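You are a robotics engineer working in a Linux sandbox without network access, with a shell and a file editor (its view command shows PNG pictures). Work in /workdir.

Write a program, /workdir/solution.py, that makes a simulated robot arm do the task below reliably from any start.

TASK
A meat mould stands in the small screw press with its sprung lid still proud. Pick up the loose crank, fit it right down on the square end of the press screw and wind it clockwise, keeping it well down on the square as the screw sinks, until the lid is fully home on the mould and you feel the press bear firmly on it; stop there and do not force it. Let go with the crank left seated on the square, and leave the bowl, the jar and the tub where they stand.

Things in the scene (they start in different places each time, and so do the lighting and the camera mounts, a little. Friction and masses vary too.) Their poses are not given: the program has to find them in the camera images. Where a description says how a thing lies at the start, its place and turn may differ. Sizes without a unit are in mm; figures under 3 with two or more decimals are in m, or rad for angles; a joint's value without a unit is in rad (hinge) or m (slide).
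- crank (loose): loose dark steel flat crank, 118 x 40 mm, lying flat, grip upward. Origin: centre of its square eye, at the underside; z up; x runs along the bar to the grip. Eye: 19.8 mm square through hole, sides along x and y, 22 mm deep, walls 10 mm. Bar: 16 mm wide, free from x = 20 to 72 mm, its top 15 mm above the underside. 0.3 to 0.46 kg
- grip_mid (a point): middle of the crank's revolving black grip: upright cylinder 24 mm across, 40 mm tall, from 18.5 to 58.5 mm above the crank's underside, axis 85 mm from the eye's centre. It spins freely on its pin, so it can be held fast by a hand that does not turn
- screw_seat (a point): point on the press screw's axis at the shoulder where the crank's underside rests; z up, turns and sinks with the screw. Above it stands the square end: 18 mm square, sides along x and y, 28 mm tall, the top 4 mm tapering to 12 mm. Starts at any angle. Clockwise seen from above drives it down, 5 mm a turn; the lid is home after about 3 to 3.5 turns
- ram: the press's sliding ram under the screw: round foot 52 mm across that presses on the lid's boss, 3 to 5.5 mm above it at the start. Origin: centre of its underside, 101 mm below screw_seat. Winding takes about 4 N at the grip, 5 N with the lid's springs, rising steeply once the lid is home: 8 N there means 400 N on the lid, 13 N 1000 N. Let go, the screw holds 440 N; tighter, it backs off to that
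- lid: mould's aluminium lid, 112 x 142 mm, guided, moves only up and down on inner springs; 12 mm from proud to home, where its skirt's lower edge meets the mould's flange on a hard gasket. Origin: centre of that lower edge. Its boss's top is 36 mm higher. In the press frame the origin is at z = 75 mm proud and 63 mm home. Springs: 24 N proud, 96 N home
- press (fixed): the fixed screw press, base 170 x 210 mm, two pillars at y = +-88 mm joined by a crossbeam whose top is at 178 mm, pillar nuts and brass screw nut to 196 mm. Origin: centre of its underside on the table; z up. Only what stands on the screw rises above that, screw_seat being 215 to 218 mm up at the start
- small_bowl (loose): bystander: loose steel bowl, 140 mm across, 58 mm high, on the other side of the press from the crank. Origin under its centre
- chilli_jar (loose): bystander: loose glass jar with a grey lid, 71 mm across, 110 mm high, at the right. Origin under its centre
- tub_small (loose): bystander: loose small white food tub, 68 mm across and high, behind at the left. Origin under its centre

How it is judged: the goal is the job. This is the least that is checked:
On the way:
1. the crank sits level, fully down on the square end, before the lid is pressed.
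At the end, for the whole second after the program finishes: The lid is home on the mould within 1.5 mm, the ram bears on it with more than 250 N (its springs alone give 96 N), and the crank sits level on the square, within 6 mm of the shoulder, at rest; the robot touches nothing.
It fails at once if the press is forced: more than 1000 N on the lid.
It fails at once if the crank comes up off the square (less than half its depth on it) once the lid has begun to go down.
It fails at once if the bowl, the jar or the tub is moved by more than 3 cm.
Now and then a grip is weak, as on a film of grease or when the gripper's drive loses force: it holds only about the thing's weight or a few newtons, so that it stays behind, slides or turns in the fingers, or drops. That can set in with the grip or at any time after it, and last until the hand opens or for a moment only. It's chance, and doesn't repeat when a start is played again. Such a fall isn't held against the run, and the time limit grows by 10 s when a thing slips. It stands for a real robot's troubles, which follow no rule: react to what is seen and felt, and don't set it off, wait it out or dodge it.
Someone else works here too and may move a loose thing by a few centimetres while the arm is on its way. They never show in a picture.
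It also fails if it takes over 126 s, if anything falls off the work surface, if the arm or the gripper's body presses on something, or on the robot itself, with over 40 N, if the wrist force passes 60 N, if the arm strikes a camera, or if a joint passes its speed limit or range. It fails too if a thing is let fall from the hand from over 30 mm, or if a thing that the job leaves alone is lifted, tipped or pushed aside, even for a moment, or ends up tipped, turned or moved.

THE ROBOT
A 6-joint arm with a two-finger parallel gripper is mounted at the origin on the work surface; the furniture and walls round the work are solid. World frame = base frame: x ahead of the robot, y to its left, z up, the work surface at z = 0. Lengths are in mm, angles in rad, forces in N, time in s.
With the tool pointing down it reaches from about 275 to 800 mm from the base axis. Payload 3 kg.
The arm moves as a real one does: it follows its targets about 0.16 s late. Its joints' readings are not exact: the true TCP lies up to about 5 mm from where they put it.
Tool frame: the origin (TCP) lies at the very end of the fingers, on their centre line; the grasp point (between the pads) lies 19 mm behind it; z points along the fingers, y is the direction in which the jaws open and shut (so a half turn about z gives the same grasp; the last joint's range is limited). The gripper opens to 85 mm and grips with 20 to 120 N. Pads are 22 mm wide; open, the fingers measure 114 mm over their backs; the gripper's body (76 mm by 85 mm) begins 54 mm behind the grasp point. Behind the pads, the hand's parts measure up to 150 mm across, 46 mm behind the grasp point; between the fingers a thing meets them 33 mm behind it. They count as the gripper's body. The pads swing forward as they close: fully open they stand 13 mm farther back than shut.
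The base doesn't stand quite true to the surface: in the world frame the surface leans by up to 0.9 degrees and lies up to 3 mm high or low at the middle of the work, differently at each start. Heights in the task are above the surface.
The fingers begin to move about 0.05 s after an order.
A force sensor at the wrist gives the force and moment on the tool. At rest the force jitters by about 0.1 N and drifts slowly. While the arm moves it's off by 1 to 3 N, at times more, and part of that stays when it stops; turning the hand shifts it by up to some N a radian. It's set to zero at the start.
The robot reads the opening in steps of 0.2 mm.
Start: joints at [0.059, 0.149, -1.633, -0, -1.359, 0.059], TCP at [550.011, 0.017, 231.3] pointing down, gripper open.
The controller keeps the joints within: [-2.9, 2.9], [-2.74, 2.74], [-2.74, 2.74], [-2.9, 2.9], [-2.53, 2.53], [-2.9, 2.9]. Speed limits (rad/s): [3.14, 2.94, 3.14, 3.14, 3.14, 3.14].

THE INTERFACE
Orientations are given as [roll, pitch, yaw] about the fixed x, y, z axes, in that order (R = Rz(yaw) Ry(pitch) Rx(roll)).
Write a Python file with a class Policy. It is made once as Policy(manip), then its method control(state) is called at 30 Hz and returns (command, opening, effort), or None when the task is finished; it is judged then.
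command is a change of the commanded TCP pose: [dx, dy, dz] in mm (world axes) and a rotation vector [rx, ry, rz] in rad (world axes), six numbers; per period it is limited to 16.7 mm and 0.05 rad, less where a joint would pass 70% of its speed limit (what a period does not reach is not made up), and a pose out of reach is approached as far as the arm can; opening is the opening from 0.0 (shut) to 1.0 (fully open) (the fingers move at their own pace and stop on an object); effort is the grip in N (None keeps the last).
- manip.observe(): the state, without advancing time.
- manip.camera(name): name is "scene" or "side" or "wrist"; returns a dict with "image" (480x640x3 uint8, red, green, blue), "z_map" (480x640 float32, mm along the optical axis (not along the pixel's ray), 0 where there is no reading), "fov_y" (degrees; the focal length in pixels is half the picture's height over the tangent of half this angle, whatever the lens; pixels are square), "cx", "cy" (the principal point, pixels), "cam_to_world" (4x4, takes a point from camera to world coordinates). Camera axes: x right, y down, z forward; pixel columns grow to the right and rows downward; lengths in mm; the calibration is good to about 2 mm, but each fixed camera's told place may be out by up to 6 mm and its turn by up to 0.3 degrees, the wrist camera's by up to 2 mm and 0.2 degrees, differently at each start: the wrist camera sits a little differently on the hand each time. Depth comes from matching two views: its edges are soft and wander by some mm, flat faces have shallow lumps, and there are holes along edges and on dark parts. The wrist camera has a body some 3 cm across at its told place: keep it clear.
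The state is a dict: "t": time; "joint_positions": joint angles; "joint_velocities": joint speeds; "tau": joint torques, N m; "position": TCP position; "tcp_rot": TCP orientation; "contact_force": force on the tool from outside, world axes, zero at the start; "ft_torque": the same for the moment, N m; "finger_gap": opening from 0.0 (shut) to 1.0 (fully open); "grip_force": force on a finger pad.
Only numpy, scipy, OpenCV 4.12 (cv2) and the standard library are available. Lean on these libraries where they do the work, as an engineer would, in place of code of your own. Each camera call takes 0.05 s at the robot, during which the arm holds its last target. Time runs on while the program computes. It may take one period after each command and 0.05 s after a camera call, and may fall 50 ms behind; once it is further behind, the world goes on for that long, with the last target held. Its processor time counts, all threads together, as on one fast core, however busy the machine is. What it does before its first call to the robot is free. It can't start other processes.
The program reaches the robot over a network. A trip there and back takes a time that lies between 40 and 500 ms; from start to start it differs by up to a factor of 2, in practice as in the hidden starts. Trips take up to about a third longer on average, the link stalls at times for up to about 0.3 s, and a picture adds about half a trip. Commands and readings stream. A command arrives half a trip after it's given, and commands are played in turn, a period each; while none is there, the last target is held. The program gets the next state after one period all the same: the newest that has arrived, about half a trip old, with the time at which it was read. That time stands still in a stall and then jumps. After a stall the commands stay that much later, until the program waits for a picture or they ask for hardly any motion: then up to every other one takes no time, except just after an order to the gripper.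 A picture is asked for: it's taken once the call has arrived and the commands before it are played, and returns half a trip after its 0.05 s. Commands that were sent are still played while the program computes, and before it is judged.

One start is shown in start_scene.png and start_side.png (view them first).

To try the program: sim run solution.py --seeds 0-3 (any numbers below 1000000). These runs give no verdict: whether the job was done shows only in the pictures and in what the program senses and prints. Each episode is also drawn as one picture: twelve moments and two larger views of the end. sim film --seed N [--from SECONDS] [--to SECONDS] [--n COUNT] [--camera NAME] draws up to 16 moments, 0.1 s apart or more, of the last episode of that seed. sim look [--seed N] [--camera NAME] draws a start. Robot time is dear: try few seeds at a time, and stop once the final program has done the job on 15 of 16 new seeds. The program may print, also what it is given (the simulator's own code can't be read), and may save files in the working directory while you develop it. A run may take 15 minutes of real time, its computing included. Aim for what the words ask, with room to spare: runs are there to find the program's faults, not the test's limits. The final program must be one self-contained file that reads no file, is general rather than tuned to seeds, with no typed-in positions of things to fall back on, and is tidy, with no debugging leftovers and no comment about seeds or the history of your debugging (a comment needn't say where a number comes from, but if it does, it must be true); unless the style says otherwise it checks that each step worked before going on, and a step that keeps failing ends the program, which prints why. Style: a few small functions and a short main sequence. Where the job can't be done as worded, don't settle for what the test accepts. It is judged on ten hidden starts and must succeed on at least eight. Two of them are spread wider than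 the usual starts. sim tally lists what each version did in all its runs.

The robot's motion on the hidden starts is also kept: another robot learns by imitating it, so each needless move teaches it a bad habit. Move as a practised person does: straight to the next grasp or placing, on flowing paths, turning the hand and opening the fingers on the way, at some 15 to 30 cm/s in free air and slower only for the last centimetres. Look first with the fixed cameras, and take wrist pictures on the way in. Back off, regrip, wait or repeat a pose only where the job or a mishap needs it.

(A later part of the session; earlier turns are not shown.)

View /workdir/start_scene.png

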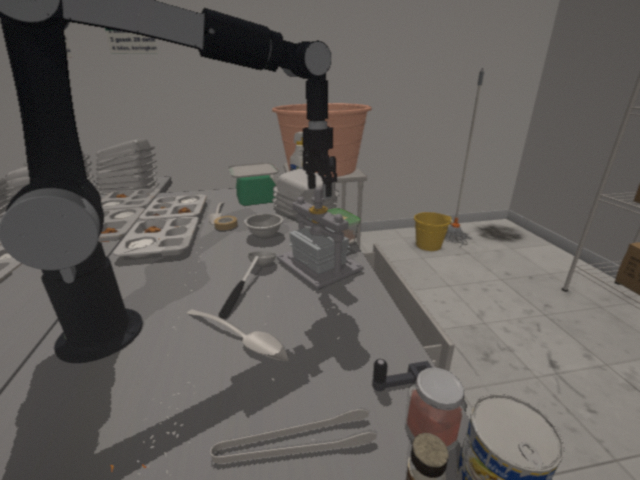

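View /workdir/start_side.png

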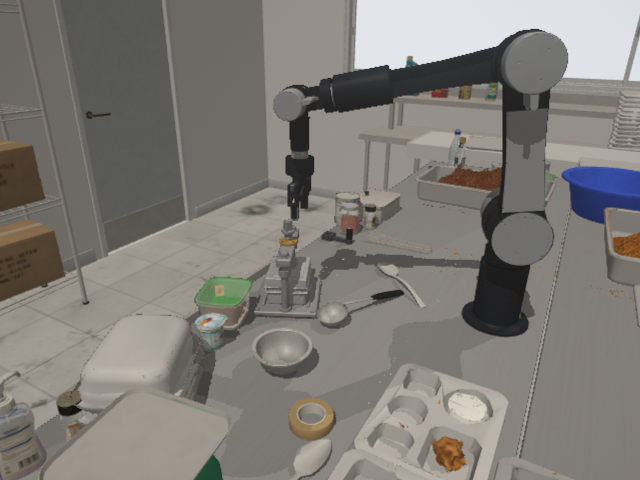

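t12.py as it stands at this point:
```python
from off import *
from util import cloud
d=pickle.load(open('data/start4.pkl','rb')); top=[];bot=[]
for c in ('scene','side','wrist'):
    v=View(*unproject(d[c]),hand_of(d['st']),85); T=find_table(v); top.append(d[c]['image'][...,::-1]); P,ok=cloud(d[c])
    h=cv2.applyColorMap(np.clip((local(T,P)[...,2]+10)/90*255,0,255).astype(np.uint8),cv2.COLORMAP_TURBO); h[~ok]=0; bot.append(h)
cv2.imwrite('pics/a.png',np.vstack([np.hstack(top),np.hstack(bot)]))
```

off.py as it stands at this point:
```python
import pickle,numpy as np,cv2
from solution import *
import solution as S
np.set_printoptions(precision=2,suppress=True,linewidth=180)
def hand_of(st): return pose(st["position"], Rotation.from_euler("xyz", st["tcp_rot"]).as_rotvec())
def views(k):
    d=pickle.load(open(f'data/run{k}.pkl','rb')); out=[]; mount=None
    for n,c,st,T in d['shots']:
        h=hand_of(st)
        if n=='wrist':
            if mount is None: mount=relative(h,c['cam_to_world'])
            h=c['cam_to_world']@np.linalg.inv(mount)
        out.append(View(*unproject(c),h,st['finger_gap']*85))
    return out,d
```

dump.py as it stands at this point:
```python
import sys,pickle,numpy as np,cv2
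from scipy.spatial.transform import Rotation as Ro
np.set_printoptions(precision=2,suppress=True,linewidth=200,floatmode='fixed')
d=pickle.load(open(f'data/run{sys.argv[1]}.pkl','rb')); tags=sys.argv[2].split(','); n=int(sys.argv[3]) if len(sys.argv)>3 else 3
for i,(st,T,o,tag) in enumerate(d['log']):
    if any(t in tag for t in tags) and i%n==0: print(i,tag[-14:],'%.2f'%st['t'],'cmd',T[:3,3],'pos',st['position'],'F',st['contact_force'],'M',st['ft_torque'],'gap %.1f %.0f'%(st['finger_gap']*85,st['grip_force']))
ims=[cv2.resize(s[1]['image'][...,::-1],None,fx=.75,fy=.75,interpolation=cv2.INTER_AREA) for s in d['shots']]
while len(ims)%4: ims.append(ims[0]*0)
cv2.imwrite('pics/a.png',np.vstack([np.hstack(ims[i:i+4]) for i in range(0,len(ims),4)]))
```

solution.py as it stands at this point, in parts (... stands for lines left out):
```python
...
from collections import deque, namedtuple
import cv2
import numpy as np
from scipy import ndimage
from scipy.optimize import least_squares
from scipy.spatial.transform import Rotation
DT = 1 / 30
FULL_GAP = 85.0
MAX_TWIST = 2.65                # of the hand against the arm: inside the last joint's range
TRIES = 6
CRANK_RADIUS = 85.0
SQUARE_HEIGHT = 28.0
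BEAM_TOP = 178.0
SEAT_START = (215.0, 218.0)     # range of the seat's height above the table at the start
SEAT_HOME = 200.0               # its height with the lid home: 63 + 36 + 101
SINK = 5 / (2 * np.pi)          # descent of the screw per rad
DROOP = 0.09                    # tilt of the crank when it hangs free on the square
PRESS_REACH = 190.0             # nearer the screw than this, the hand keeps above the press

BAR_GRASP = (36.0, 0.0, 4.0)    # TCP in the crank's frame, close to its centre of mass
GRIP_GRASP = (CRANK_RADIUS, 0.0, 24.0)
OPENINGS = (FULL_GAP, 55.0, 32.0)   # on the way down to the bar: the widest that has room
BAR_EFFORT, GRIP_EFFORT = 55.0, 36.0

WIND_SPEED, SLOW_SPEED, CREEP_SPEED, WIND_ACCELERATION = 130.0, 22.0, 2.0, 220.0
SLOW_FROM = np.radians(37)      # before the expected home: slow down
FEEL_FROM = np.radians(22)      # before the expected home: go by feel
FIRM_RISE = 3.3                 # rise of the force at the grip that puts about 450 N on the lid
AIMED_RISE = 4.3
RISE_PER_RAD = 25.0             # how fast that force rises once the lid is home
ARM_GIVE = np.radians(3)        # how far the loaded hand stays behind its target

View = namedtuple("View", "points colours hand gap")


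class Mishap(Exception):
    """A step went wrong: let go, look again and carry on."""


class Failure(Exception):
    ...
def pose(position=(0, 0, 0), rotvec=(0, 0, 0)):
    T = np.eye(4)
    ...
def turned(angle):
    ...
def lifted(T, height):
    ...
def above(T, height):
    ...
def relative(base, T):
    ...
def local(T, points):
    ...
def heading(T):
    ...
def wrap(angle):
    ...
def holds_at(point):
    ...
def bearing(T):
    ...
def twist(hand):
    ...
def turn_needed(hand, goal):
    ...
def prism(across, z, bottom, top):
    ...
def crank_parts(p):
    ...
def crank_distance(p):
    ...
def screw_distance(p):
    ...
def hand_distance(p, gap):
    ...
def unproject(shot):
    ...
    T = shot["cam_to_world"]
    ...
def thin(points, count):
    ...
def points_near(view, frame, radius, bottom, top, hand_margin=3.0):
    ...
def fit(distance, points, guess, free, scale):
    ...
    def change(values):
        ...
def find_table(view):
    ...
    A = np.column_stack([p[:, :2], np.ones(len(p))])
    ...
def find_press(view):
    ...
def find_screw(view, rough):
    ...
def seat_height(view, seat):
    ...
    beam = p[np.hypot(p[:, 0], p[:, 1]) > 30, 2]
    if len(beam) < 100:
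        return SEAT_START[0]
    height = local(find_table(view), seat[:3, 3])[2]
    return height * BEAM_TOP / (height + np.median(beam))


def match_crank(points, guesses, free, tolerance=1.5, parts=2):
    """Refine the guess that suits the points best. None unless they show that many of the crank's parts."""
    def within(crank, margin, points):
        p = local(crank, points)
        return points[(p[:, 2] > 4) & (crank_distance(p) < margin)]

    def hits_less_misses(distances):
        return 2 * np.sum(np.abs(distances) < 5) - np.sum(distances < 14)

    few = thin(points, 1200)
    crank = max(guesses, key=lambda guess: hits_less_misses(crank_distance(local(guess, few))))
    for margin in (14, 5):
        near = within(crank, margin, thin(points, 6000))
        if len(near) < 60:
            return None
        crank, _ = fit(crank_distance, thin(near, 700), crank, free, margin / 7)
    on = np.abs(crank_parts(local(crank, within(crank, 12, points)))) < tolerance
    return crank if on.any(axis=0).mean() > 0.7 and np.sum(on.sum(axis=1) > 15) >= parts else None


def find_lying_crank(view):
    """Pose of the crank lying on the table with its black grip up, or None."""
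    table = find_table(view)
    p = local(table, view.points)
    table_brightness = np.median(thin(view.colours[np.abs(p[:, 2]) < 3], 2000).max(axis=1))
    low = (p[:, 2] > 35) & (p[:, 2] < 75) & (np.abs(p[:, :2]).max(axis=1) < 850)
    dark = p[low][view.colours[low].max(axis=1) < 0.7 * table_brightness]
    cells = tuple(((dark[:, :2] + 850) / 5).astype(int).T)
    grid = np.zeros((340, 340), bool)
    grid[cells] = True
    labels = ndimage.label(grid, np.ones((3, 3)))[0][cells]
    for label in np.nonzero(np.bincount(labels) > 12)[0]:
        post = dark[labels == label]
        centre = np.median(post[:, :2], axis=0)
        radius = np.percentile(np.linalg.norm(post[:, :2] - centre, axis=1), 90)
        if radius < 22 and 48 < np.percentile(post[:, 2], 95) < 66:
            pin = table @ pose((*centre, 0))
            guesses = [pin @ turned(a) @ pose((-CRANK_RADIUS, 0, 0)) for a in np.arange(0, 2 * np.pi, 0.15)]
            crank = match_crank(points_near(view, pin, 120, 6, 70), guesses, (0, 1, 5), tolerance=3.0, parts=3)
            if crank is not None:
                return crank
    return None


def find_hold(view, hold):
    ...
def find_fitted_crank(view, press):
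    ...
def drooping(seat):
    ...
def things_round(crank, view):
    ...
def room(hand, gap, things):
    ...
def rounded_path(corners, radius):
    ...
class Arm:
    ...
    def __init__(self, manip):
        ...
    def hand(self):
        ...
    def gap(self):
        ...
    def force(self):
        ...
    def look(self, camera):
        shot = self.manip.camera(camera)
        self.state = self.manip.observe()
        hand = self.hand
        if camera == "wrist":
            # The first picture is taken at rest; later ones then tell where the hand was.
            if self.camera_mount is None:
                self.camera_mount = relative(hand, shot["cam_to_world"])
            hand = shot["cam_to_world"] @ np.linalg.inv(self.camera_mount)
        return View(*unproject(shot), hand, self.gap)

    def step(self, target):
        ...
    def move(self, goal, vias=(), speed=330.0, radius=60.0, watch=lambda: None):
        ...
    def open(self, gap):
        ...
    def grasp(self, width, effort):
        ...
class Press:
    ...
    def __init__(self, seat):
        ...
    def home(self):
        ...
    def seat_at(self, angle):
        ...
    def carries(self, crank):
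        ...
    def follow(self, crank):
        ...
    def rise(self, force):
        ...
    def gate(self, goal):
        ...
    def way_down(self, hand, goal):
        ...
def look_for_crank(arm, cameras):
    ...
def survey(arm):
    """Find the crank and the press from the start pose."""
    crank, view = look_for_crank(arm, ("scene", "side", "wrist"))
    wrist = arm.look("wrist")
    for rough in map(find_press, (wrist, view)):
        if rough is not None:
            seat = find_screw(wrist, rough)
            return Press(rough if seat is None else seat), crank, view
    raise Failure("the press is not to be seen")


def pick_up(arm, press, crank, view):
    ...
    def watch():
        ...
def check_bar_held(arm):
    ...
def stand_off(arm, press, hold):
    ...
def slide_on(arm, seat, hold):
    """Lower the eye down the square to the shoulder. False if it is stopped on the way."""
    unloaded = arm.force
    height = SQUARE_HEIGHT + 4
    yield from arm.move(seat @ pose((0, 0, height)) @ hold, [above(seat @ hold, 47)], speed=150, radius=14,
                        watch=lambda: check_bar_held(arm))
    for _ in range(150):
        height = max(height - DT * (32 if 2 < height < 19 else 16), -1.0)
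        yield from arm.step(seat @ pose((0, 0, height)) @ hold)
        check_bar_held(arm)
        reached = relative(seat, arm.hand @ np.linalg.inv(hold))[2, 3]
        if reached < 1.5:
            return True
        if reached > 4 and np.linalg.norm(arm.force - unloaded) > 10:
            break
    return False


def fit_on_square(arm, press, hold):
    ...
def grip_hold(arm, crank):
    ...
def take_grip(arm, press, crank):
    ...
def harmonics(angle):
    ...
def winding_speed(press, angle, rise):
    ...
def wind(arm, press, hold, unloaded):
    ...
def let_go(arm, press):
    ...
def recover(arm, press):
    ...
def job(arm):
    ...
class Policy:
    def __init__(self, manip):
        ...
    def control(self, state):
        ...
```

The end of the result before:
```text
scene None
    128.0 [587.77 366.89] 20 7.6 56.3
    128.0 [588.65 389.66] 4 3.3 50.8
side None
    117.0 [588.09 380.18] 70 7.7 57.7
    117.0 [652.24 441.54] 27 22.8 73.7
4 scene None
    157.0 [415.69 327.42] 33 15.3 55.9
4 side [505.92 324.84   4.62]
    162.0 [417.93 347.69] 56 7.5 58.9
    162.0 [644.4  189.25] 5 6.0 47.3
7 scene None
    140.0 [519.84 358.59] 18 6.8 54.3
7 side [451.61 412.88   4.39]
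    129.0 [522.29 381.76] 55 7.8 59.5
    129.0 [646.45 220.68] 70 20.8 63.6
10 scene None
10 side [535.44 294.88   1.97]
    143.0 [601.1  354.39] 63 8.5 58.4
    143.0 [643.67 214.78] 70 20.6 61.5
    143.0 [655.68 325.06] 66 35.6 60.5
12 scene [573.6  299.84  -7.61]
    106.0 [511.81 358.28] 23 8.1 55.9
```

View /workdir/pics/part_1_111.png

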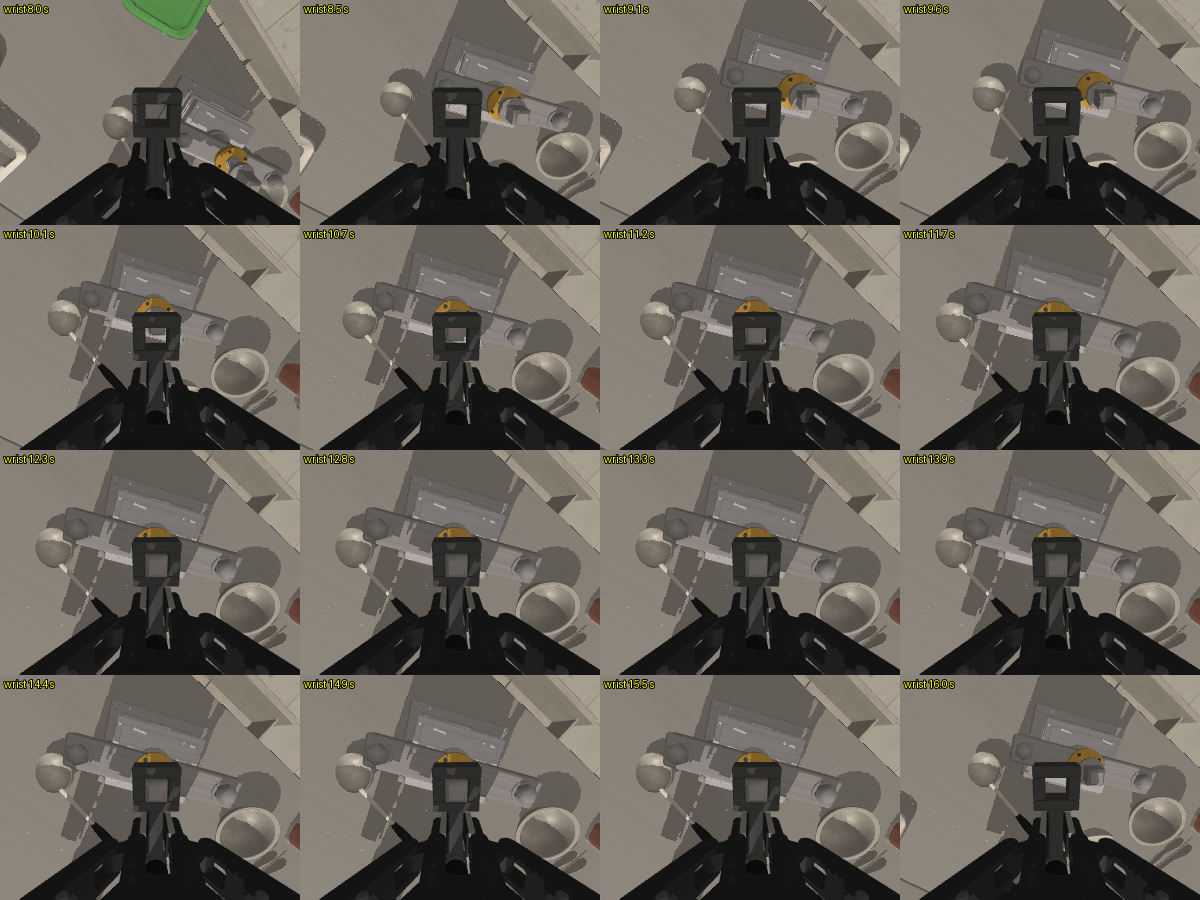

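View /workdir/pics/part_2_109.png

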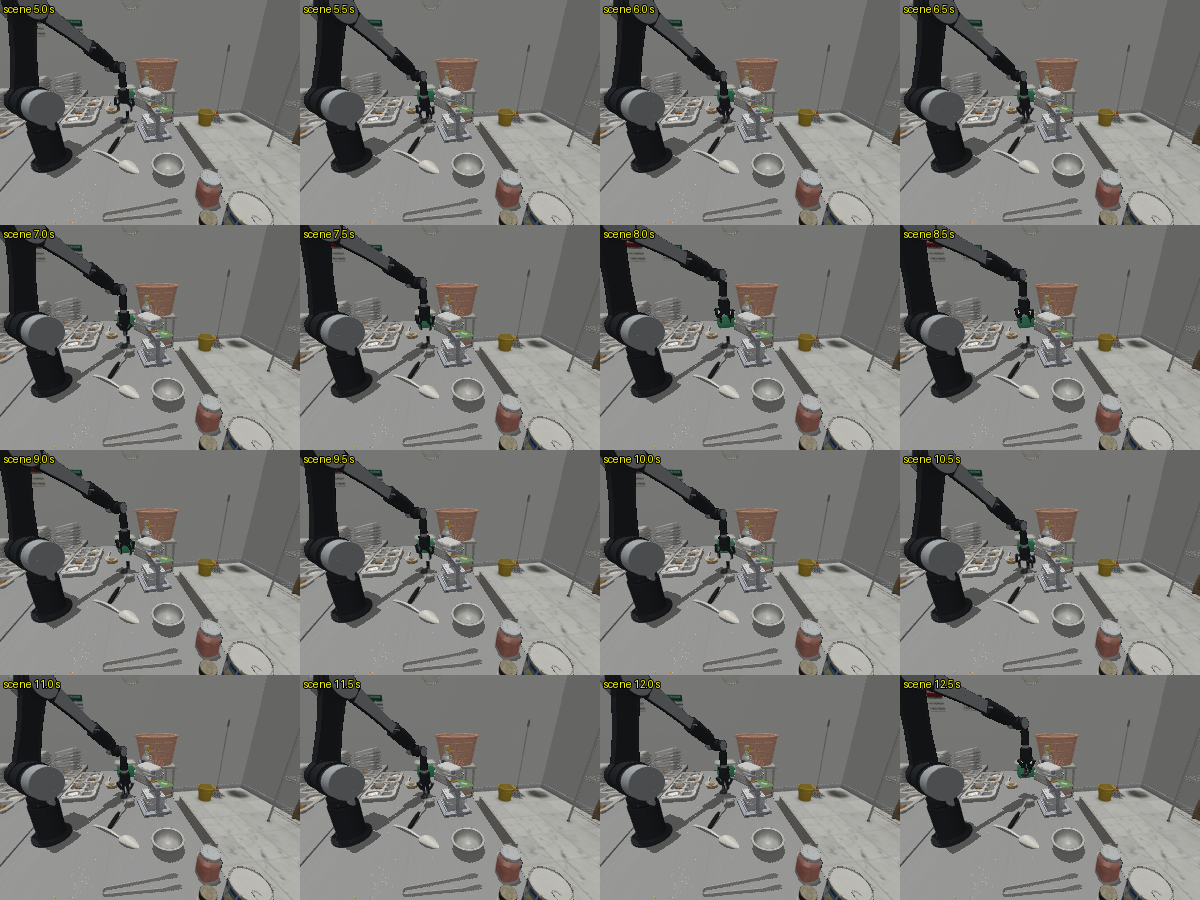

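```bash
cd /workdir; sed 's|^    return crank if on.any(axis=0).mean() > 0.7|    print("     ", crank[:2,3].round(), round(np.degrees(heading(crank))), "share", on.any(axis=0).mean().round(2), on.sum(axis=1))\n&|' solution.py > sdbg.py; cat > t14.py <<'E'
from off import *
import sdbg,glob
d=pickle.load(open('data/start4.pkl','rb'))
for c in ('scene','side'):
    v=View(*unproject(d[c]),hand_of(d['st']),85); print('110',c); r=sdbg.find_lying_crank(v); print('   ->',r is not None)
for k in range(15):
    V,d=views(k)
    for v,s in list(zip(V,d['shots']))[:2]:
        if s[0]!='wrist': print(k,s[0]); r=sdbg.find_lying_crank(v); print('   ->',r is not None)
E
python3 t14.py
```

```text
110 scene
      [ 490. -227.] -58 share 0.43 [135 155  98]
      [508. 405.] -32 share 0.63 [38 37 31]
   -> False
110 side
      [510. 417.] -31 share 0.65 [209 150  77]
      [827. 795.] -96 share 0.54 [  0 106 400]
   -> False
0 scene
      [ 381. -476.] -7 share 0.58 [187 140 448]
      [ 492. -313.] -10 share 0.98 [392 227 203]
   -> True
1 scene
      [ 506. -360.] 155 share 0.86 [385 291 243]
   -> True
2 scene
      [394. 443.] -62 share 0.51 [45  0 35]
      [ 553. -246.] 43 share 0.75 [213 124  82]
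   -> True
3 scene
      [ 561. -327.] -153 share 0.98 [344 199 242]
   -> True
4 scene
      [497. 304.] 171 share 0.66 [53 45 44]
   -> False
4 side
      [506. 325.] 171 share 0.77 [152 118 131]
   -> True
5 scene
      [394. 443.] -62 share 0.51 [45  0 35]
      [ 553. -246.] 43 share 0.75 [213 124  82]
   -> True
6 scene
      [ 570. -265.] -100 share 0.98 [285 231 244]
   -> True
7 scene
      [ 373. -470.] -12 share 0.57 [168 154 291]
      [453. 402.] -38 share 0.66 [54 41 22]
      [ 530. -242.] -56 share 0.45 [130 247 142]
   -> False
7 side
      [452. 413.] -29 share 0.91 [309 129 127]
   -> True
8 scene
      [ 548. -144.] -61 share 0.98 [204 176 147]
   -> True
9 scene
      [ 468. -251.] 172 share 0.45 [159 205 130]
      [583. 271.] 113 share 0.74 [69 52 41]
   -> True
10 scene
      [ 500. -287.] -59 share 0.43 [170 181 145]
   -> False
10 side
      [535. 295.] 35 share 0.77 [160 146 116]
   -> True
11 scene
      [ 404. -133.] -61 share 0.98 [252 210 186]
   -> True
12 scene
      [574. 300.] 143 share 0.72 [75 36 25]
   -> True
13 scene
      [ 597. -231.] 121 share 0.85 [205 131 127]
   -> True
14 scene
      [ 624. -202.] 157 share 0.95 [191 173 124]
   -> True
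```

```bash
cd /workdir; python3 - <<'E'
s=open('solution.py').read()
s=s.replace("    return crank if on.any(axis=0).mean() > 0.7",'''    D=np.abs(crank_distance(local(crank, within(crank, 12, points)))); D2=np.abs(crank_distance(local(crank, within(crank, 20, points))))
    v,tb=G; p=local(crank,v.points); k=(abs(p).max(1)<100); k[k]=(crank_distance(p[k])<4)&(p[k,2]>8)&(p[k,0]<65)
    print("     ", crank[:2,3].round(), round(np.degrees(heading(crank))), "share", [(D<t).mean().round(2) for t in (3,5,7)],(D2<7).mean().round(2), on.sum(axis=1),'bright',(np.median(v.colours[k].max(1))/tb).round(2) if k.any() else None)
    return None
    return crank if on.any(axis=0).mean() > 0.7''').replace("    low = (p[:, 2] > 35)","    global G; G=(view,table_brightness)\n    low = (p[:, 2] > 35)")
open('sdbg.py','w').write(s)
E
cat > t14.py <<'E'
from off import *
import sdbg,glob
for j in range(5):
  d=pickle.load(open(f'data/start{j}.pkl','rb'))
  for c in ('scene','side','wrist'):
    v=View(*unproject(d[c]),hand_of(d['st']),85); print('s',j,c); r=sdbg.find_lying_crank(v)
for k in range(2,15):
    V,d=views(k)
    for v,s in list(zip(V,d['shots']))[:3]:
        print(k,s[0]); r=sdbg.find_lying_crank(v)
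E
python3 t14.py | sed 's/np.float64//g' | awk '/share/{print h, $0; next}{h=$0}'
```

```text
s 0 scene       [ 506. -360.] 155 share [(0.85), (0.95), (0.98)] 0.98 [385 291 243] bright 0.5
s 0 scene       [456.  74.] -56 share [(0.35), (0.56), (0.73)] 0.54 [84 30 96] bright 0.6
s 0 side       [405. 253.] 26 share [(0.39), (0.59), (0.75)] 0.59 [ 93 114  68] bright 1.1
s 0 side       [575. 155.] 45 share [(0.49), (0.69), (0.78)] 0.63 [153  24  49] bright 0.82
s 0 wrist       [401. 361.] -114 share [(0.46), (0.67), (0.8)] 0.64 [608 673 392] bright 1.08
s 0 wrist       [ 501. -354.] 161 share [(1.0), (1.0), (1.0)] 1.0 [ 604 1071  913] bright 0.45
s 0 wrist       [598. 136.] -14 share [(0.52), (0.68), (0.81)] 0.68 [894  95 262] bright 1.03
s 1 scene       [ 570. -265.] -100 share [(0.98), (0.99), (1.0)] 1.0 [285 231 244] bright 0.43
s 1 side       [448. 238.] 28 share [(0.41), (0.67), (0.77)] 0.62 [116 114  57] bright 1.06
s 1 wrist       [594.  58.] 41 share [(0.61), (0.78), (0.88)] 0.83 [1014   13  169] bright 0.54
s 1 wrist       [765. 133.] -168 share [(0.5), (0.67), (0.79)] 0.66 [  0 169 210] bright 0.59
s 2 scene       [ 561. -327.] -153 share [(0.98), (0.99), (1.0)] 0.99 [344 199 242] bright 0.49
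s 2 side       [518. 272.] 34 share [(0.44), (0.66), (0.79)] 0.63 [108 128  71] bright 1.33
s 2 side       [651. 256.] 89 share [(0.43), (0.64), (0.75)] 0.57 [ 49  31 114] bright 0.97
s 2 wrist       [503. 393.] -116 share [(0.52), (0.75), (0.87)] 0.82 [  0 646 690] bright 0.73
s 2 wrist       [624.  49.] 48 share [(0.67), (0.8), (0.88)] 0.81 [1020   52  208] bright 1.16
s 3 scene       [ 381. -476.] -7 share [(0.57), (0.71), (0.8)] 0.65 [187 140 448] bright 0.77
s 3 scene       [ 492. -313.] -10 share [(0.98), (1.0), (1.0)] 1.0 [392 227 203] bright 0.53
s 3 side       [731. 275.] -154 share [(0.54), (0.72), (0.82)] 0.71 [  4  36 146] bright 0.96
s 3 wrist       [497. 354.] -156 share [(0.45), (0.68), (0.83)] 0.73 [268 882 933] bright 0.97
s 3 wrist       [647.  38.] 63 share [(0.62), (0.77), (0.87)] 0.75 [1311   54  241] bright 1.28
s 4 scene       [ 490. -227.] -58 share [(0.41), (0.64), (0.76)] 0.59 [135 155  98] bright 0.92
s 4 scene       [508. 405.] -32 share [(0.63), (0.89), (0.94)] 0.89 [38 37 31] bright 0.41
s 4 side       [510. 417.] -31 share [(0.64), (0.87), (0.93)] 0.93 [209 150  77] bright 0.49
s 4 side       [827. 795.] -96 share [(0.54), (0.7), (0.81)] 0.71 [  0 106 400] bright 1.1
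s 4 wrist       [ 455. -342.] 121 share [(0.43), (0.67), (0.79)] 0.63 [698 711 451] bright 0.78
s 4 wrist       [ 439. -309.] 81 share [(0.43), (0.64), (0.75)] 0.57 [1024  173  207] bright 0.74
s 4 wrist       [ 477. -321.] 65 share [(0.47), (0.7), (0.81)] 0.65 [1061    6  251] bright 1.16
s 4 wrist       [642.  52.] 60 share [(0.4), (0.58), (0.77)] 0.65 [1054  105  183] bright 0.74
2 scene       [394. 443.] -62 share [(0.51), (0.68), (0.78)] 0.63 [45  0 35] bright 0.74
2 scene       [ 553. -246.] 43 share [(0.72), (0.89), (0.95)] 0.95 [213 124  82] bright 0.47
2 wrist       [427. 159.] 63 share [(0.55), (0.75), (0.85)] 0.75 [434   0 227] bright 0.87
2 wrist       [ 562. -244.] 40 share [(0.99), (1.0), (1.0)] 1.0 [1697 1208 1091] bright 0.52
2 wrist       [ 563. -244.] 40 share [(0.99), (1.0), (1.0)] 1.0 [2789 1626 1378] bright 0.42
3 scene       [ 561. -327.] -153 share [(0.98), (0.99), (1.0)] 0.99 [344 199 242] bright 0.49
3 wrist       [501. 394.] -113 share [(0.51), (0.73), (0.86)] 0.81 [  0 627 681] bright 0.75
3 wrist       [482. 322.] -50 share [(0.51), (0.74), (0.84)] 0.72 [795   9 349] bright 0.97
3 wrist       [622.  47.] 51 share [(0.66), (0.8), (0.89)] 0.83 [1140   56  206] bright 1.16
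3 wrist       [ 526. -371.] -112 share [(0.5), (0.79), (0.92)] 0.87 [1040  177  373] bright 0.54
3 wrist       [ 577. -345.] -153 share [(0.99), (1.0), (1.0)] 1.0 [3410 1938 1880] bright 0.55
3 wrist       [ 541. -559.] 90 share [(0.59), (0.81), (0.88)] 0.77 [1211  142  640] bright 0.6
3 wrist       [ 578. -620.] 113 share [(0.7), (0.83), (0.92)] 0.91 [   0  744 1859] bright 0.78
4 scene       [497. 304.] 171 share [(0.62), (0.87), (0.93)] 0.9 [53 45 44] bright 0.31
4 side       [506. 325.] 171 share [(0.76), (0.96), (0.99)] 0.98 [152 118 131] bright 0.26
4 wrist       [503. 309.] 164 share [(0.99), (1.0), (1.0)] 1.0 [1690  889  721] bright 0.43
4 wrist       [652.  31.] 89 share [(0.41), (0.7), (0.9)] 0.81 [945 148 490] bright 1.14
4 wrist       [637.  56.] 62 share [(0.37), (0.6), (0.79)] 0.69 [935 111 229] bright 1.14
5 scene       [394. 443.] -62 share [(0.51), (0.68), (0.78)] 0.63 [45  0 35] bright 0.74
5 scene       [ 553. -246.] 43 share [(0.72), (0.89), (0.95)] 0.95 [213 124  82] bright 0.47
5 wrist       [ 562. -244.] 40 share [(0.99), (1.0), (1.0)] 1.0 [1663 1188 1072] bright 0.52
5 wrist       [ 563. -243.] 39 share [(0.99), (1.0), (1.0)] 1.0 [2751 1627 1364] bright 0.42
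6 scene       [ 570. -265.] -100 share [(0.98), (0.99), (1.0)] 1.0 [285 231 244] bright 0.43
6 wrist       [594.  60.] 40 share [(0.62), (0.79), (0.89)] 0.84 [990  21 192] bright 0.54
6 wrist       [767. 133.] -168 share [(0.5), (0.68), (0.78)] 0.63 [  0 163 206] bright 0.59
6 wrist       [ 555. -246.] -101 share [(0.99), (1.0), (1.0)] 1.0 [2821 1574 1544] bright 0.26
7 scene       [ 373. -470.] -12 share [(0.55), (0.7), (0.79)] 0.65 [168 154 291] bright 0.82
7 scene       [453. 402.] -38 share [(0.61), (0.9), (0.97)] 0.97 [54 41 22] bright 0.41
7 scene       [ 530. -242.] -56 share [(0.44), (0.64), (0.77)] 0.61 [130 247 142] bright 1.14
7 side       [452. 413.] -29 share [(0.91), (0.98), (1.0)] 0.99 [309 129 127] bright 0.42
7 side       [558. 534.] -12 share [(0.6), (0.73), (0.8)] 0.58 [ 4  1 60] bright 1.05
7 side       [715. 262.] -153 share [(0.47), (0.67), (0.79)] 0.59 [ 0 54 54] bright 1.03
7 wrist       [ 513. -378.] 122 share [(0.46), (0.68), (0.82)] 0.75 [  0 738 712] bright 1.06
7 wrist       [618.  45.] 53 share [(0.53), (0.71), (0.85)] 0.75 [1269   62  220] bright 1.27
7 wrist       [622.  59.] 41 share [(0.56), (0.72), (0.84)] 0.73 [1261   56  211] bright 1.27
8 scene       [ 548. -144.] -61 share [(0.98), (1.0), (1.0)] 1.0 [204 176 147] bright 0.42
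8 wrist       [459. 406.] -98 share [(0.55), (0.77), (0.88)] 0.83 [  0 382 331] bright 1.02
8 wrist       [ 547. -148.] -62 share [(1.0), (1.0), (1.0)] 1.0 [1420 1035 1054] bright 0.5
8 wrist       [613. -42.] 80 share [(0.38), (0.67), (0.86)] 0.75 [1082   91  501] bright 1.06
8 wrist       [ 548. -147.] -60 share [(0.99), (1.0), (1.0)] 1.0 [2818 1564 1303] bright 0.22
9 scene       [ 468. -251.] 172 share [(0.43), (0.66), (0.78)] 0.6 [159 205 130] bright 1.06
9 scene       [583. 271.] 113 share [(0.72), (0.92), (0.98)] 0.98 [69 52 41] bright 0.35
9 wrist       [608.  64.] 35 share [(0.56), (0.73), (0.84)] 0.69 [1131   77  256] bright 1.15
9 wrist       [622.  71.] 46 share [(0.52), (0.68), (0.81)] 0.7 [1039   89  277] bright 1.16
9 wrist       [572. 263.] 119 share [(0.99), (1.0), (1.0)] 1.0 [2754 1510 1298] bright 0.54
9 wrist       [593. 276.] 36 share [(0.53), (0.66), (0.74)] 0.6 [1248  223 1358] bright 0.59
10 scene       [ 500. -287.] -59 share [(0.41), (0.62), (0.77)] 0.6 [170 181 145] bright 1.15
10 side       [535. 295.] 35 share [(0.76), (0.95), (0.99)] 0.99 [160 146 116] bright 0.41
10 side       [577. 156.] 46 share [(0.47), (0.69), (0.81)] 0.66 [145  35  47] bright 0.99
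10 wrist       [ 457. -396.] 117 share [(0.53), (0.72), (0.86)] 0.8 [  0 367 351] bright 1.01
10 wrist       [590. 142.] -20 share [(0.55), (0.72), (0.85)] 0.72 [1011   66  232] bright 1.11
10 wrist       [610. 111.] 2 share [(0.46), (0.63), (0.76)] 0.6 [856  66 237] bright 1.2
11 scene       [ 404. -133.] -61 share [(0.98), (1.0), (1.0)] 1.0 [252 210 186] bright 0.58
11 wrist       [ 399. -137.] -61 share [(0.98), (1.0), (1.0)] 0.99 [101 751 733] bright 0.53
11 wrist       [482. 325.] -21 share [(0.41), (0.63), (0.76)] 0.61 [678 805 302] bright 1.05
11 wrist       [654.  36.] 68 share [(0.61), (0.77), (0.87)] 0.75 [1370   74  269] bright 1.14
11 wrist       [ 401. -135.] -62 share [(0.99), (1.0), (1.0)] 1.0 [2673 1534 1202] bright 0.36
12 scene       [574. 300.] 143 share [(0.7), (0.91), (0.97)] 0.95 [75 36 25] bright 0.45
12 scene       [ 538. -261.] -65 share [(0.45), (0.66), (0.8)] 0.63 [105 256 160] bright 0.94
12 wrist       [612.  49.] 48 share [(0.59), (0.75), (0.86)] 0.78 [1423   62  211] bright 1.2
12 wrist       [613.  58.] 39 share [(0.63), (0.77), (0.86)] 0.78 [1315   54  249] bright 1.2
12 wrist       [582. 304.] 137 share [(1.0), (1.0), (1.0)] 1.0 [3261 1797 1880] bright 0.55
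12 wrist       [624. 551.] -85 share [(0.31), (0.5), (0.7)] 0.53 [  0   2 699] bright 0.88
13 scene       [ 597. -231.] 121 share [(0.83), (0.96), (0.99)] 0.99 [205 131 127] bright 0.37
13 wrist       [448. 332.] -84 share [(0.47), (0.7), (0.81)] 0.66 [826   2 237] bright 0.96
13 wrist       [ 602. -231.] 128 share [(1.0), (1.0), (1.0)] 1.0 [1883 1103  793] bright 0.5
13 wrist       [ 603. -228.] 128 share [(0.99), (1.0), (1.0)] 1.0 [3131 1770 1839] bright 0.53
14 scene       [ 624. -202.] 157 share [(0.95), (0.99), (1.0)] 1.0 [191 173 124] bright 0.43
14 wrist       [410. 423.] -92 share [(0.58), (0.79), (0.88)] 0.79 [  0 158 130] bright 1.04
14 wrist       [ 624. -205.] 158 share [(1.0), (1.0), (1.0)] 1.0 [1845 1150  819] bright 0.56
14 wrist       [638.  55.] 62 share [(0.38), (0.6), (0.8)] 0.69 [975  88 336] bright 1.25
14 wrist       [ 606. -231.] 157 share [(1.0), (1.0), (1.0)] 1.0 [3154 1808 1954] bright 0.52
```

```bash
cd /workdir; python3 - <<'E'
s=open('solution.py').read()
def rep(a,b):
    global s
    assert s.count(a)==1,(s.count(a),a); s=s.replace(a,b)
rep('"points colours hand gap")','"points colours depth_error hand gap")')
rep('return View(*unproject(shot), hand, self.gap)','return View(*unproject(shot), 3.0 if camera == "wrist" else 5.0, hand, self.gap)')
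rep('''tolerance=1.5, parts=2):
    """Refine the guess that suits the points best. None unless they show that many of the crank's parts."""''','''tolerance=1.5, share=0.7, parts=2):
    """Refine the guess that suits the points best.

    None unless `share` of the points near it lie on it, and on at least `parts` of eye, bar and grip.
    """''')
rep("on.any(axis=0).mean() > 0.7","on.any(axis=0).mean() > share")
rep('''            crank = match_crank(points_near(view, pin, 120, 6, 70), guesses, (0, 1, 5), tolerance=3.0, parts=3)
''','''            points = points_near(view, pin, 120, 6, 70)
            crank = match_crank(points, guesses, (0, 1, 5), view.depth_error, share=0.8, parts=3)
''')
rep("np.bincount(labels) > 12","np.bincount(labels) > 8")
rep('''        height = max(height - DT * (32 if 2 < height < 19 else 16), -1.0)
''','''        height = max(height - DT * (32 if 2 < height < 19 else 16), -PRESS_DOWN)
''')
rep("        if reached < 1.5:\n","        if height == -PRESS_DOWN and reached < 3.5:\n")
rep('''BAR_EFFORT, GRIP_EFFORT = 55.0, 36.0
''','''BAR_EFFORT, GRIP_EFFORT = 55.0, 36.0
PRESS_DOWN = 1.5                # the eye is sent this far below the shoulder, as the arm stops a little short
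''')
rep('("scene", "side", "wrist"))','("scene", "side", "wrist", "scene", "side"))')
open('solution.py','w').write(s)
o=open('off.py').read().replace("View(*unproject(c),h,","View(*unproject(c),3.0 if n=='wrist' else 5.0,h,"); open('off.py','w').write(o)
E
cat > t14.py <<'E'
from off import *
def t(v,n):
    r=find_lying_crank(v)
    return f'{n}: -' if r is None else f'{n}: {r[:2,3].round()} {np.degrees(heading(r)):.0f} room {[round(min(99,room(lifted(r@h,80),85,things_round(r,v)))) for h in holds_at(BAR_GRASP)]}'
for j in range(5):
  d=pickle.load(open(f'data/start{j}.pkl','rb'))
  print('s',j,*[t(View(*unproject(d[c]),3. if c=='wrist' else 5.,hand_of(d['st']),85),c) for c in ('scene','side','wrist')],sep=' | ')
for k in range(2,15):
    V,d=views(k); print(k,*[t(v,s[0]) for v,s in list(zip(V,d['shots']))[:3]],sep=' | ')
E
python3 t14.py; sim run solution.py --seeds 110-111
```

```text
s | 0 | scene: [ 506. -360.] 155 room [60, 60] | side: - | wrist: [ 501. -354.] 161 room [99, 99]
s | 1 | scene: [ 570. -265.] -100 room [99, 78] | side: - | wrist: -
s | 2 | scene: [ 561. -327.] -153 room [52, 52] | side: - | wrist: -
s | 3 | scene: [ 492. -313.] -10 room [53, 53] | side: - | wrist: -
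s | 4 | scene: [508. 405.] -32 room [50, 50] | side: [510. 417.] -31 room [42, 42] | wrist: -
2 | scene: [ 553. -246.] 43 room [36, 36] | wrist: [ 562. -244.] 40 room [33, 33] | wrist: [ 563. -244.] 40 room [48, 48]
3 | scene: [ 561. -327.] -153 room [52, 52] | wrist: - | wrist: [ 577. -345.] -153 room [56, 56]
4 | scene: [497. 304.] 171 room [97, 97] | side: [506. 325.] 171 room [95, 95] | wrist: [503. 309.] 164 room [99, 99]
5 | scene: [ 553. -246.] 43 room [36, 36] | wrist: [ 562. -244.] 40 room [33, 33] | wrist: [ 563. -243.] 39 room [47, 47]
6 | scene: [ 570. -265.] -100 room [99, 78] | wrist: - | wrist: [ 555. -246.] -101 room [99, 99]
7 | scene: [453. 402.] -38 room [84, 84] | side: [452. 413.] -29 room [85, 85] | wrist: -
8 | scene: [ 548. -144.] -61 room [77, 40] | wrist: [ 547. -148.] -62 room [77, 41] | wrist: [ 548. -147.] -60 room [98, 98]
9 | scene: [583. 271.] 113 room [57, 57] | wrist: - | wrist: [572. 263.] 119 room [48, 48]
10 | scene: - | side: [535. 295.] 35 room [45, 45] | wrist: -
11 | scene: [ 404. -133.] -61 room [33, 33] | wrist: [ 399. -137.] -61 room [46, 46] | wrist: [ 401. -135.] -62 room [46, 46]
12 | scene: [574. 300.] 143 room [64, 64] | wrist: - | wrist: [582. 304.] 137 room [56, 56]
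13 | scene: [ 597. -231.] 121 room [68, 99] | wrist: [ 602. -231.] 128 room [70, 99] | wrist: [ 603. -228.] 128 room [99, 99]
14 | scene: [ 624. -202.] 157 room [56, 56] | wrist: [ 624. -205.] 158 room [47, 47] | wrist: [ 606. -231.] 157 room [99, 99]
seed 110: ran (34.35 s, 0.52 s of it while the program computed)
  peaks (forces smoothed over 0.04 s; joint_speed as a share of its limit): {'wrist_N': 29.51, 'joint_speed': 0.27}
  printed:
    The force at the grip rose by 3.4 N after 3.24 turns (home was expected at 3.24).
    Done: the crank is left on the square, 1.2 mm over the shoulder.
seed 111: ran (33.83 s, 0.39 s of it while the program computed)
  peaks (forces smoothed over 0.04 s; joint_speed as a share of its limit): {'wrist_N': 34.25, 'joint_speed': 0.19}
  printed:
    The force at the grip rose by 3.3 N after 3.36 turns (home was expected at 3.33).
    Done: the crank is left on the square, 1.4 mm over the shoulder.
seed 110 drawn, picture: /workdir/pics/film_39_110.png
seed 111 drawn, picture: /workdir/pics/film_39_111.png
2 run
```

```bash
cd /workdir; sim run solution.py --seeds 200-207 | grep -v drawn; sim run solution.py --seeds 208-215 | grep -v drawn; ls -t pics | head -16
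```

```text
seed 200: ran (32.52 s, 0.36 s of it while the program computed)
  peaks (forces smoothed over 0.04 s; joint_speed as a share of its limit): {'wrist_N': 33.62, 'joint_speed': 0.29}
  printed:
    The force at the grip rose by 3.5 N after 3.10 turns (home was expected at 3.11).
    Done: the crank is left on the square, 1.1 mm over the shoulder.
seed 201: ran (38.73 s, 0.37 s of it while the program computed)
  peaks (forces smoothed over 0.04 s; joint_speed as a share of its limit): {'wrist_N': 29.78, 'joint_speed': 0.32}
  printed:
    Mishap: the crank slipped out of the fingers.
    The force at the grip rose by 3.4 N after 3.56 turns (home was expected at 3.56).
    Done: the crank is left on the square, 1.1 mm over the shoulder.
seed 202: ran (32.99 s, 0.42 s of it while the program computed)
  peaks (forces smoothed over 0.04 s; joint_speed as a share of its limit): {'wrist_N': 31.26, 'joint_speed': 0.24}
  printed:
    The force at the grip rose by 3.4 N after 3.39 turns (home was expected at 3.38).
    Done: the crank is left on the square, 1.9 mm over the shoulder.
seed 203: ran (31.04 s, 0.53 s of it while the program computed)
  peaks (forces smoothed over 0.04 s; joint_speed as a share of its limit): {'wrist_N': 29.79, 'joint_speed': 0.25}; upsets: ['crank was moved 23 mm at 2.6 s']
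  printed:
    The force at the grip rose by 3.4 N after 3.13 turns (home was expected at 3.13).
    Done: the crank is left on the square, 1.1 mm over the shoulder.
seed 204: ran (34.22 s, 0.15 s of it while the program computed)
  peaks (forces smoothed over 0.04 s; joint_speed as a share of its limit): {'wrist_N': 34.4, 'joint_speed': 0.2}
  printed:
    The force at the grip rose by 3.6 N after 3.45 turns (home was expected at 3.41).
    Done: the crank is left on the square, 2.1 mm over the shoulder.
seed 205: ran (32.58 s, 0.24 s of it while the program computed)
  peaks (forces smoothed over 0.04 s; joint_speed as a share of its limit): {'wrist_N': 33.26, 'joint_speed': 0.28}; upsets: ['crank was moved 21 mm at 2.8 s']
  printed:
    The force at the grip rose by 3.4 N after 3.13 turns (home was expected at 3.10).
    Done: the crank is left on the square, 1.1 mm over the shoulder.
seed 206: ran (35.26 s, 0.34 s of it while the program computed)
  peaks (forces smoothed over 0.04 s; joint_speed as a share of its limit): {'wrist_N': 26.7, 'joint_speed': 0.28}; upsets: ['crank was moved 22 mm at 3.3 s']
  printed:
    The force at the grip rose by 3.4 N after 3.52 turns (home was expected at 3.49).
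    Done: the crank is left on the square, 1.4 mm over the shoulder.
seed 207: ran (32.81 s, 0.25 s of it while the program computed)
  peaks (forces smoothed over 0.04 s; joint_speed as a share of its limit): {'wrist_N': 27.63, 'joint_speed': 0.25}; upsets: ['crank was moved 16 mm at 2.4 s']
  printed:
    The force at the grip rose by 3.3 N after 3.29 turns (home was expected at 3.26).
    Done: the crank is left on the square, 1.4 mm over the shoulder.
8 run
seed 208: ran (35.63 s, 0.41 s of it while the program computed)
  peaks (forces smoothed over 0.04 s; joint_speed as a share of its limit): {'wrist_N': 21.4, 'joint_speed': 0.21}
  printed:
    The force at the grip rose by 3.5 N after 3.44 turns (home was expected at 3.42).
    Done: the crank is left on the square, 1.6 mm over the shoulder.
seed 209: ran (34.03 s, 0.3 s of it while the program computed)
  peaks (forces smoothed over 0.04 s; joint_speed as a share of its limit): {'wrist_N': 22.82, 'joint_speed': 0.32}
  printed:
    The force at the grip rose by 3.4 N after 3.41 turns (home was expected at 3.38).
    Done: the crank is left on the square, 1.7 mm over the shoulder.
seed 210: ran (35.61 s, 0.38 s of it while the program computed)
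  peaks (forces smoothed over 0.04 s; joint_speed as a share of its limit): {'wrist_N': 24.91, 'joint_speed': 0.36}; upsets: ['crank was moved 23 mm at 2.3 s']
  printed:
    Mishap: the crank slipped out of the fingers.
    The force at the grip rose by 3.3 N after 3.12 turns (home was expected at 3.11).
    Done: the crank is left on the square, 1.6 mm over the shoulder.
seed 211: ran (35.63 s, 0.45 s of it while the program computed)
  peaks (forces smoothed over 0.04 s; joint_speed as a share of its limit): {'wrist_N': 32.88, 'joint_speed': 0.26}; upsets: ['crank was moved 22 mm at 3.3 s']
  printed:
    The force at the grip rose by 3.5 N after 3.22 turns (home was expected at 3.19).
    Done: the crank is left on the square, 1.8 mm over the shoulder.
seed 212: ran (39.13 s, 0.39 s of it while the program computed)
  peaks (forces smoothed over 0.04 s; joint_speed as a share of its limit): {'wrist_N': 26.93, 'joint_speed': 0.25}
  printed:
    Mishap: the crank slipped out of the fingers.
    The force at the grip rose by 3.5 N after 3.29 turns (home was expected at 3.26).
    Done: the crank is left on the square, 1.2 mm over the shoulder.
seed 213: ran (35.48 s, 0.29 s of it while the program computed)
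  peaks (forces smoothed over 0.04 s; joint_speed as a share of its limit): {'wrist_N': 32.04, 'joint_speed': 0.21}
  printed:
    The force at the grip rose by 3.4 N after 3.37 turns (home was expected at 3.33).
    Done: the crank is left on the square, 1.5 mm over the shoulder.
seed 214: ran (30.89 s, 0.33 s of it while the program computed)
  peaks (forces smoothed over 0.04 s; joint_speed as a share of its limit): {'wrist_N': 32.69, 'joint_speed': 0.23}; upsets: ['crank was moved 24 mm at 2.4 s']
  printed:
    The force at the grip rose by 3.4 N after 3.22 turns (home was expected at 3.25).
    Done: the crank is left on the square, 1.2 mm over the shoulder.
seed 215: ran (31.4 s, 0.45 s of it while the program computed)
  peaks (forces smoothed over 0.04 s; joint_speed as a share of its limit): {'wrist_N': 32.0, 'joint_speed': 0.28}; upsets: ['crank was moved 25 mm at 2.2 s']
  printed:
    The force at the grip rose by 3.3 N after 3.24 turns (home was expected at 3.25).
    Done: the crank is left on the square, 1.1 mm over the shoulder.
8 run
film_55_215.png
film_55_214.png
film_55_213.png
film_55_212.png
film_55_211.png
film_55_210.png
film_55_209.png
film_55_208.png
film_47_207.png
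film_47_206.png
film_47_205.png
film_47_204.png
film_47_203.png
film_47_202.png
film_47_201.png
film_47_200.png
```

```bash
cd /workdir; python3 -c "
import cv2,glob,numpy as np
f=sorted(glob.glob('pics/film_47_*')+glob.glob('pics/film_55_*')); im=[]
for p in f:
    a=cv2.imread(p)[675:]; a=np.hstack([a[:,:600],a[120:400,700:1073].repeat(1,0) if 0 else cv2.resize(a[120:400,720:1040],(400,450))]); im.append(cv2.resize(a,None,fx=.5,fy=.5,interpolation=cv2.INTER_AREA))
cv2.imwrite('pics/a.png',np.vstack([np.hstack(im[i:i+4]) for i in range(0,16,4)]))"; sim tally; sed -n 1,50p solution.py; grep -n -i "seed\|debug\|open(" solution.py; mkdir -p dev; mv t*.py inj*.py exp.py dbg.py sdbg.py per.py mot.py probe.py util.py off.py dump.py wind.py data dev/; rm -rf __pycache__; ls
```

View /workdir/pics/a.png

```text
version 1, probe.py: 5 runs, on seeds 0-3,110; peak wrist force 0 N, highest fall 0 mm, largest shift of a thing to be left alone 0 mm
version 2, exp.py: 1 runs, on seeds 0; peak wrist force 44 N, highest fall 0 mm, largest shift of a thing to be left alone 0 mm
version 3, exp.py: 1 runs, on seeds 1; peak wrist force 25 N, highest fall 0 mm, largest shift of a thing to be left alone 0 mm
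version 4, exp.py: 4 runs, on seeds 2-5; peak wrist force 44 N, highest fall 0 mm, largest shift of a thing to be left alone 0 mm
version 5, exp.py: 6 runs, on seeds 3-4,6-9; peak wrist force 38 N, highest fall 0 mm, largest shift of a thing to be left alone 0 mm
version 6, inj_a.py: 1 runs, on seeds 10; peak wrist force 32 N, highest fall 0 mm, largest shift of a thing to be left alone 0 mm
version 7, inj_b.py: 1 runs, on seeds 11; peak wrist force 39 N, highest fall 0 mm, largest shift of a thing to be left alone 0 mm
version 8, inj_c.py: 1 runs, on seeds 12; peak wrist force 31 N, highest fall 13 mm, largest shift of a thing to be left alone 0 mm
version 9, inj_d.py: 1 runs, on seeds 13; peak wrist force 13 N, highest fall 124 mm, largest shift of a thing to be left alone 0 mm
version 10, solution.py: 16 runs, on seeds 100-115; peak wrist force 41 N, highest fall 0 mm, largest shift of a thing to be left alone 0 mm
version 11, solution.py as it stands: 18 runs, on seeds 110-111,200-215; peak wrist force 34 N, highest fall 0 mm, largest shift of a thing to be left alone 0 mm
"""Fit the loose crank on the press screw and wind the mould's lid home.

The crank is carried by its bar and put on the square, then taken by its revolving grip and wound
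with a hand that does not turn. The screw's height tells when the lid is nearly home; the last
stretch is wound slowly, until the force at the grip rises.

Lengths are in mm, forces in N, angles in rad. A pose is a 4x4 matrix, in the world frame unless
it is a "hold": the hand's pose in the crank's frame.
"""
from collections import deque, namedtuple

import cv2
import numpy as np
from scipy import ndimage
from scipy.optimize import least_squares
from scipy.spatial.transform import Rotation

DT = 1 / 30
FULL_GAP = 85.0
MAX_TWIST = 2.65                # of the hand against the arm: inside the last joint's range
TRIES = 6

CRANK_RADIUS = 85.0
SQUARE_HEIGHT = 28.0
BEAM_TOP = 178.0
SEAT_START = (215.0, 218.0)     # range of the seat's height above the table at the start
SEAT_HOME = 200.0               # its height with the lid home: 63 + 36 + 101
SINK = 5 / (2 * np.pi)          # descent of the screw per rad
DROOP = 0.09                    # tilt of the crank when it hangs free on the square
PRESS_REACH = 190.0             # nearer the screw than this, the hand keeps above the press

BAR_GRASP = (36.0, 0.0, 4.0)    # TCP in the crank's frame, close to its centre of mass
GRIP_GRASP = (CRANK_RADIUS, 0.0, 24.0)
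OPENINGS = (FULL_GAP, 55.0, 32.0)   # on the way down to the bar: the widest that has room
BAR_EFFORT, GRIP_EFFORT = 55.0, 36.0
PRESS_DOWN = 1.5                # the eye is sent this far below the shoulder, as the arm stops a little short

WIND_SPEED, SLOW_SPEED, CREEP_SPEED, WIND_ACCELERATION = 130.0, 22.0, 2.0, 220.0
SLOW_FROM = np.radians(37)      # before the expected home: slow down
FEEL_FROM = np.radians(22)      # before the expected home: go by feel
FIRM_RISE = 3.3                 # rise of the force at the grip that puts about 450 N on the lid
AIMED_RISE = 4.3
RISE_PER_RAD = 25.0             # how fast that force rises once the lid is home
ARM_GIVE = np.radians(3)        # how far the loaded hand stays behind its target

View = namedtuple("View", "points colours depth_error hand gap")


class Mishap(Exception):
    """A step went wrong: let go, look again and carry on."""
392:    def open(self, gap):
568:            yield from arm.open(50.0)
651:    yield from arm.open(60.0)
664:    yield from arm.open(60.0)
dev
pics
solution.py
start_scene.png
start_side.png
```

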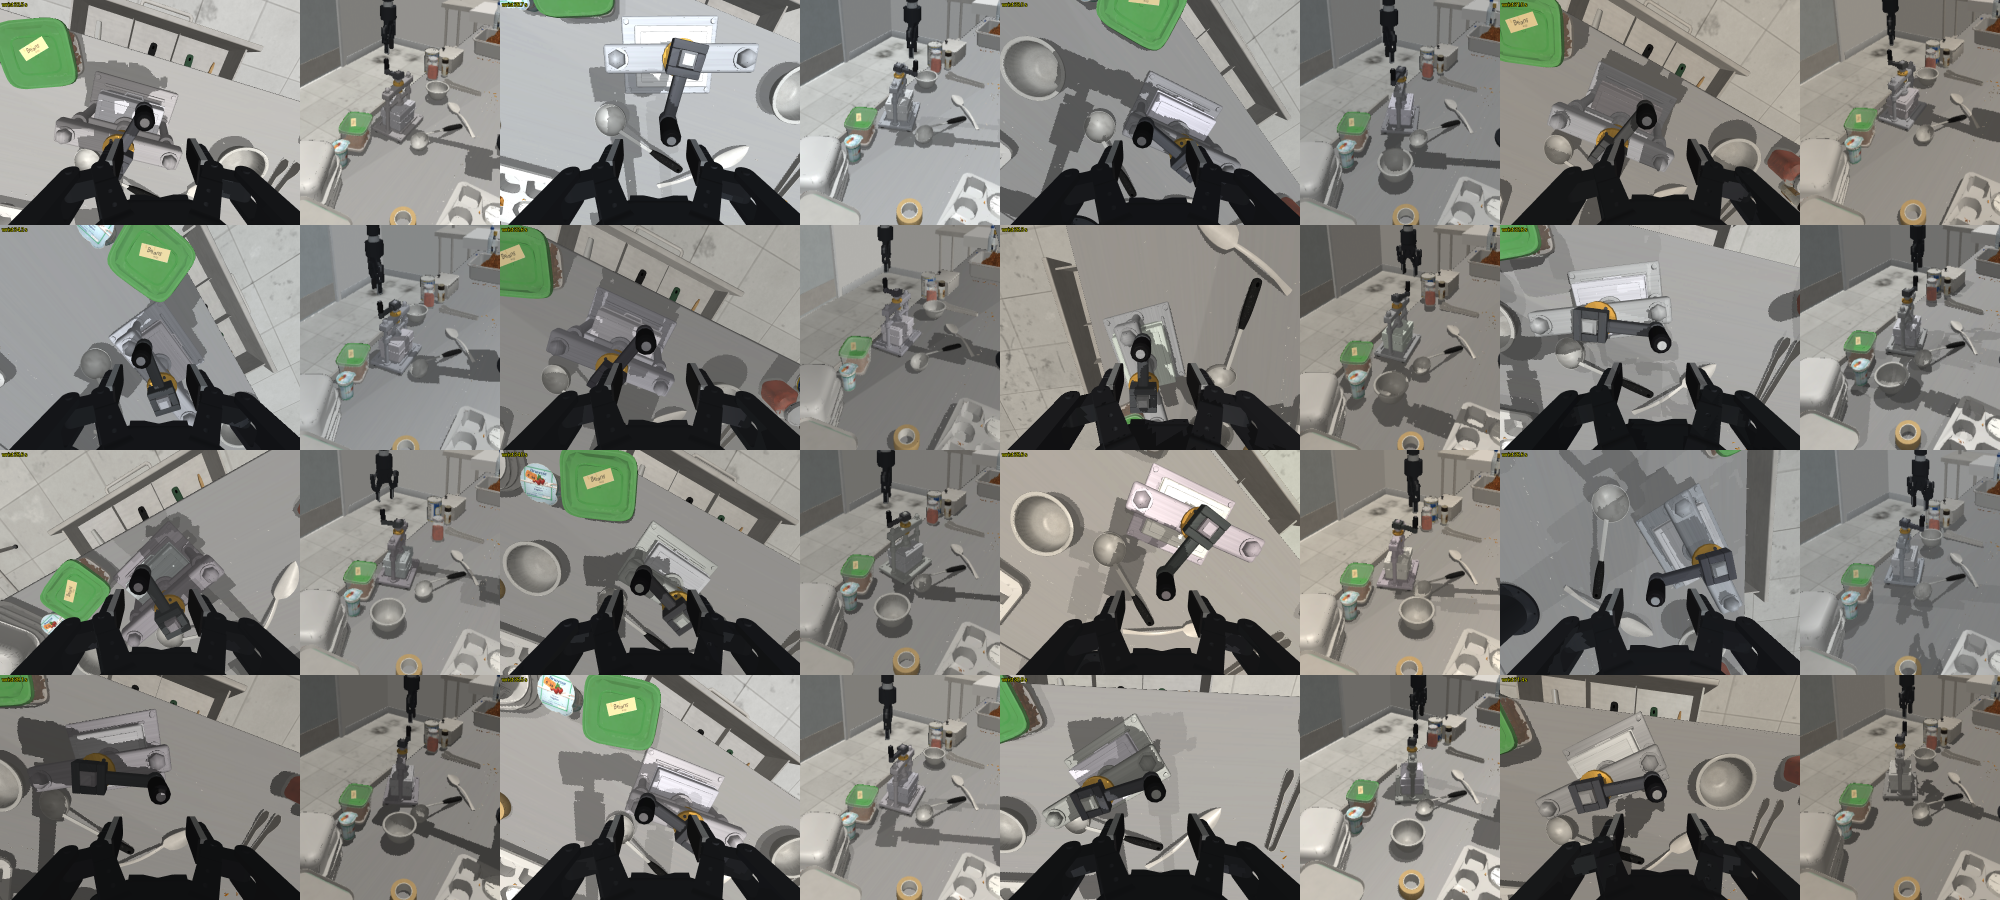

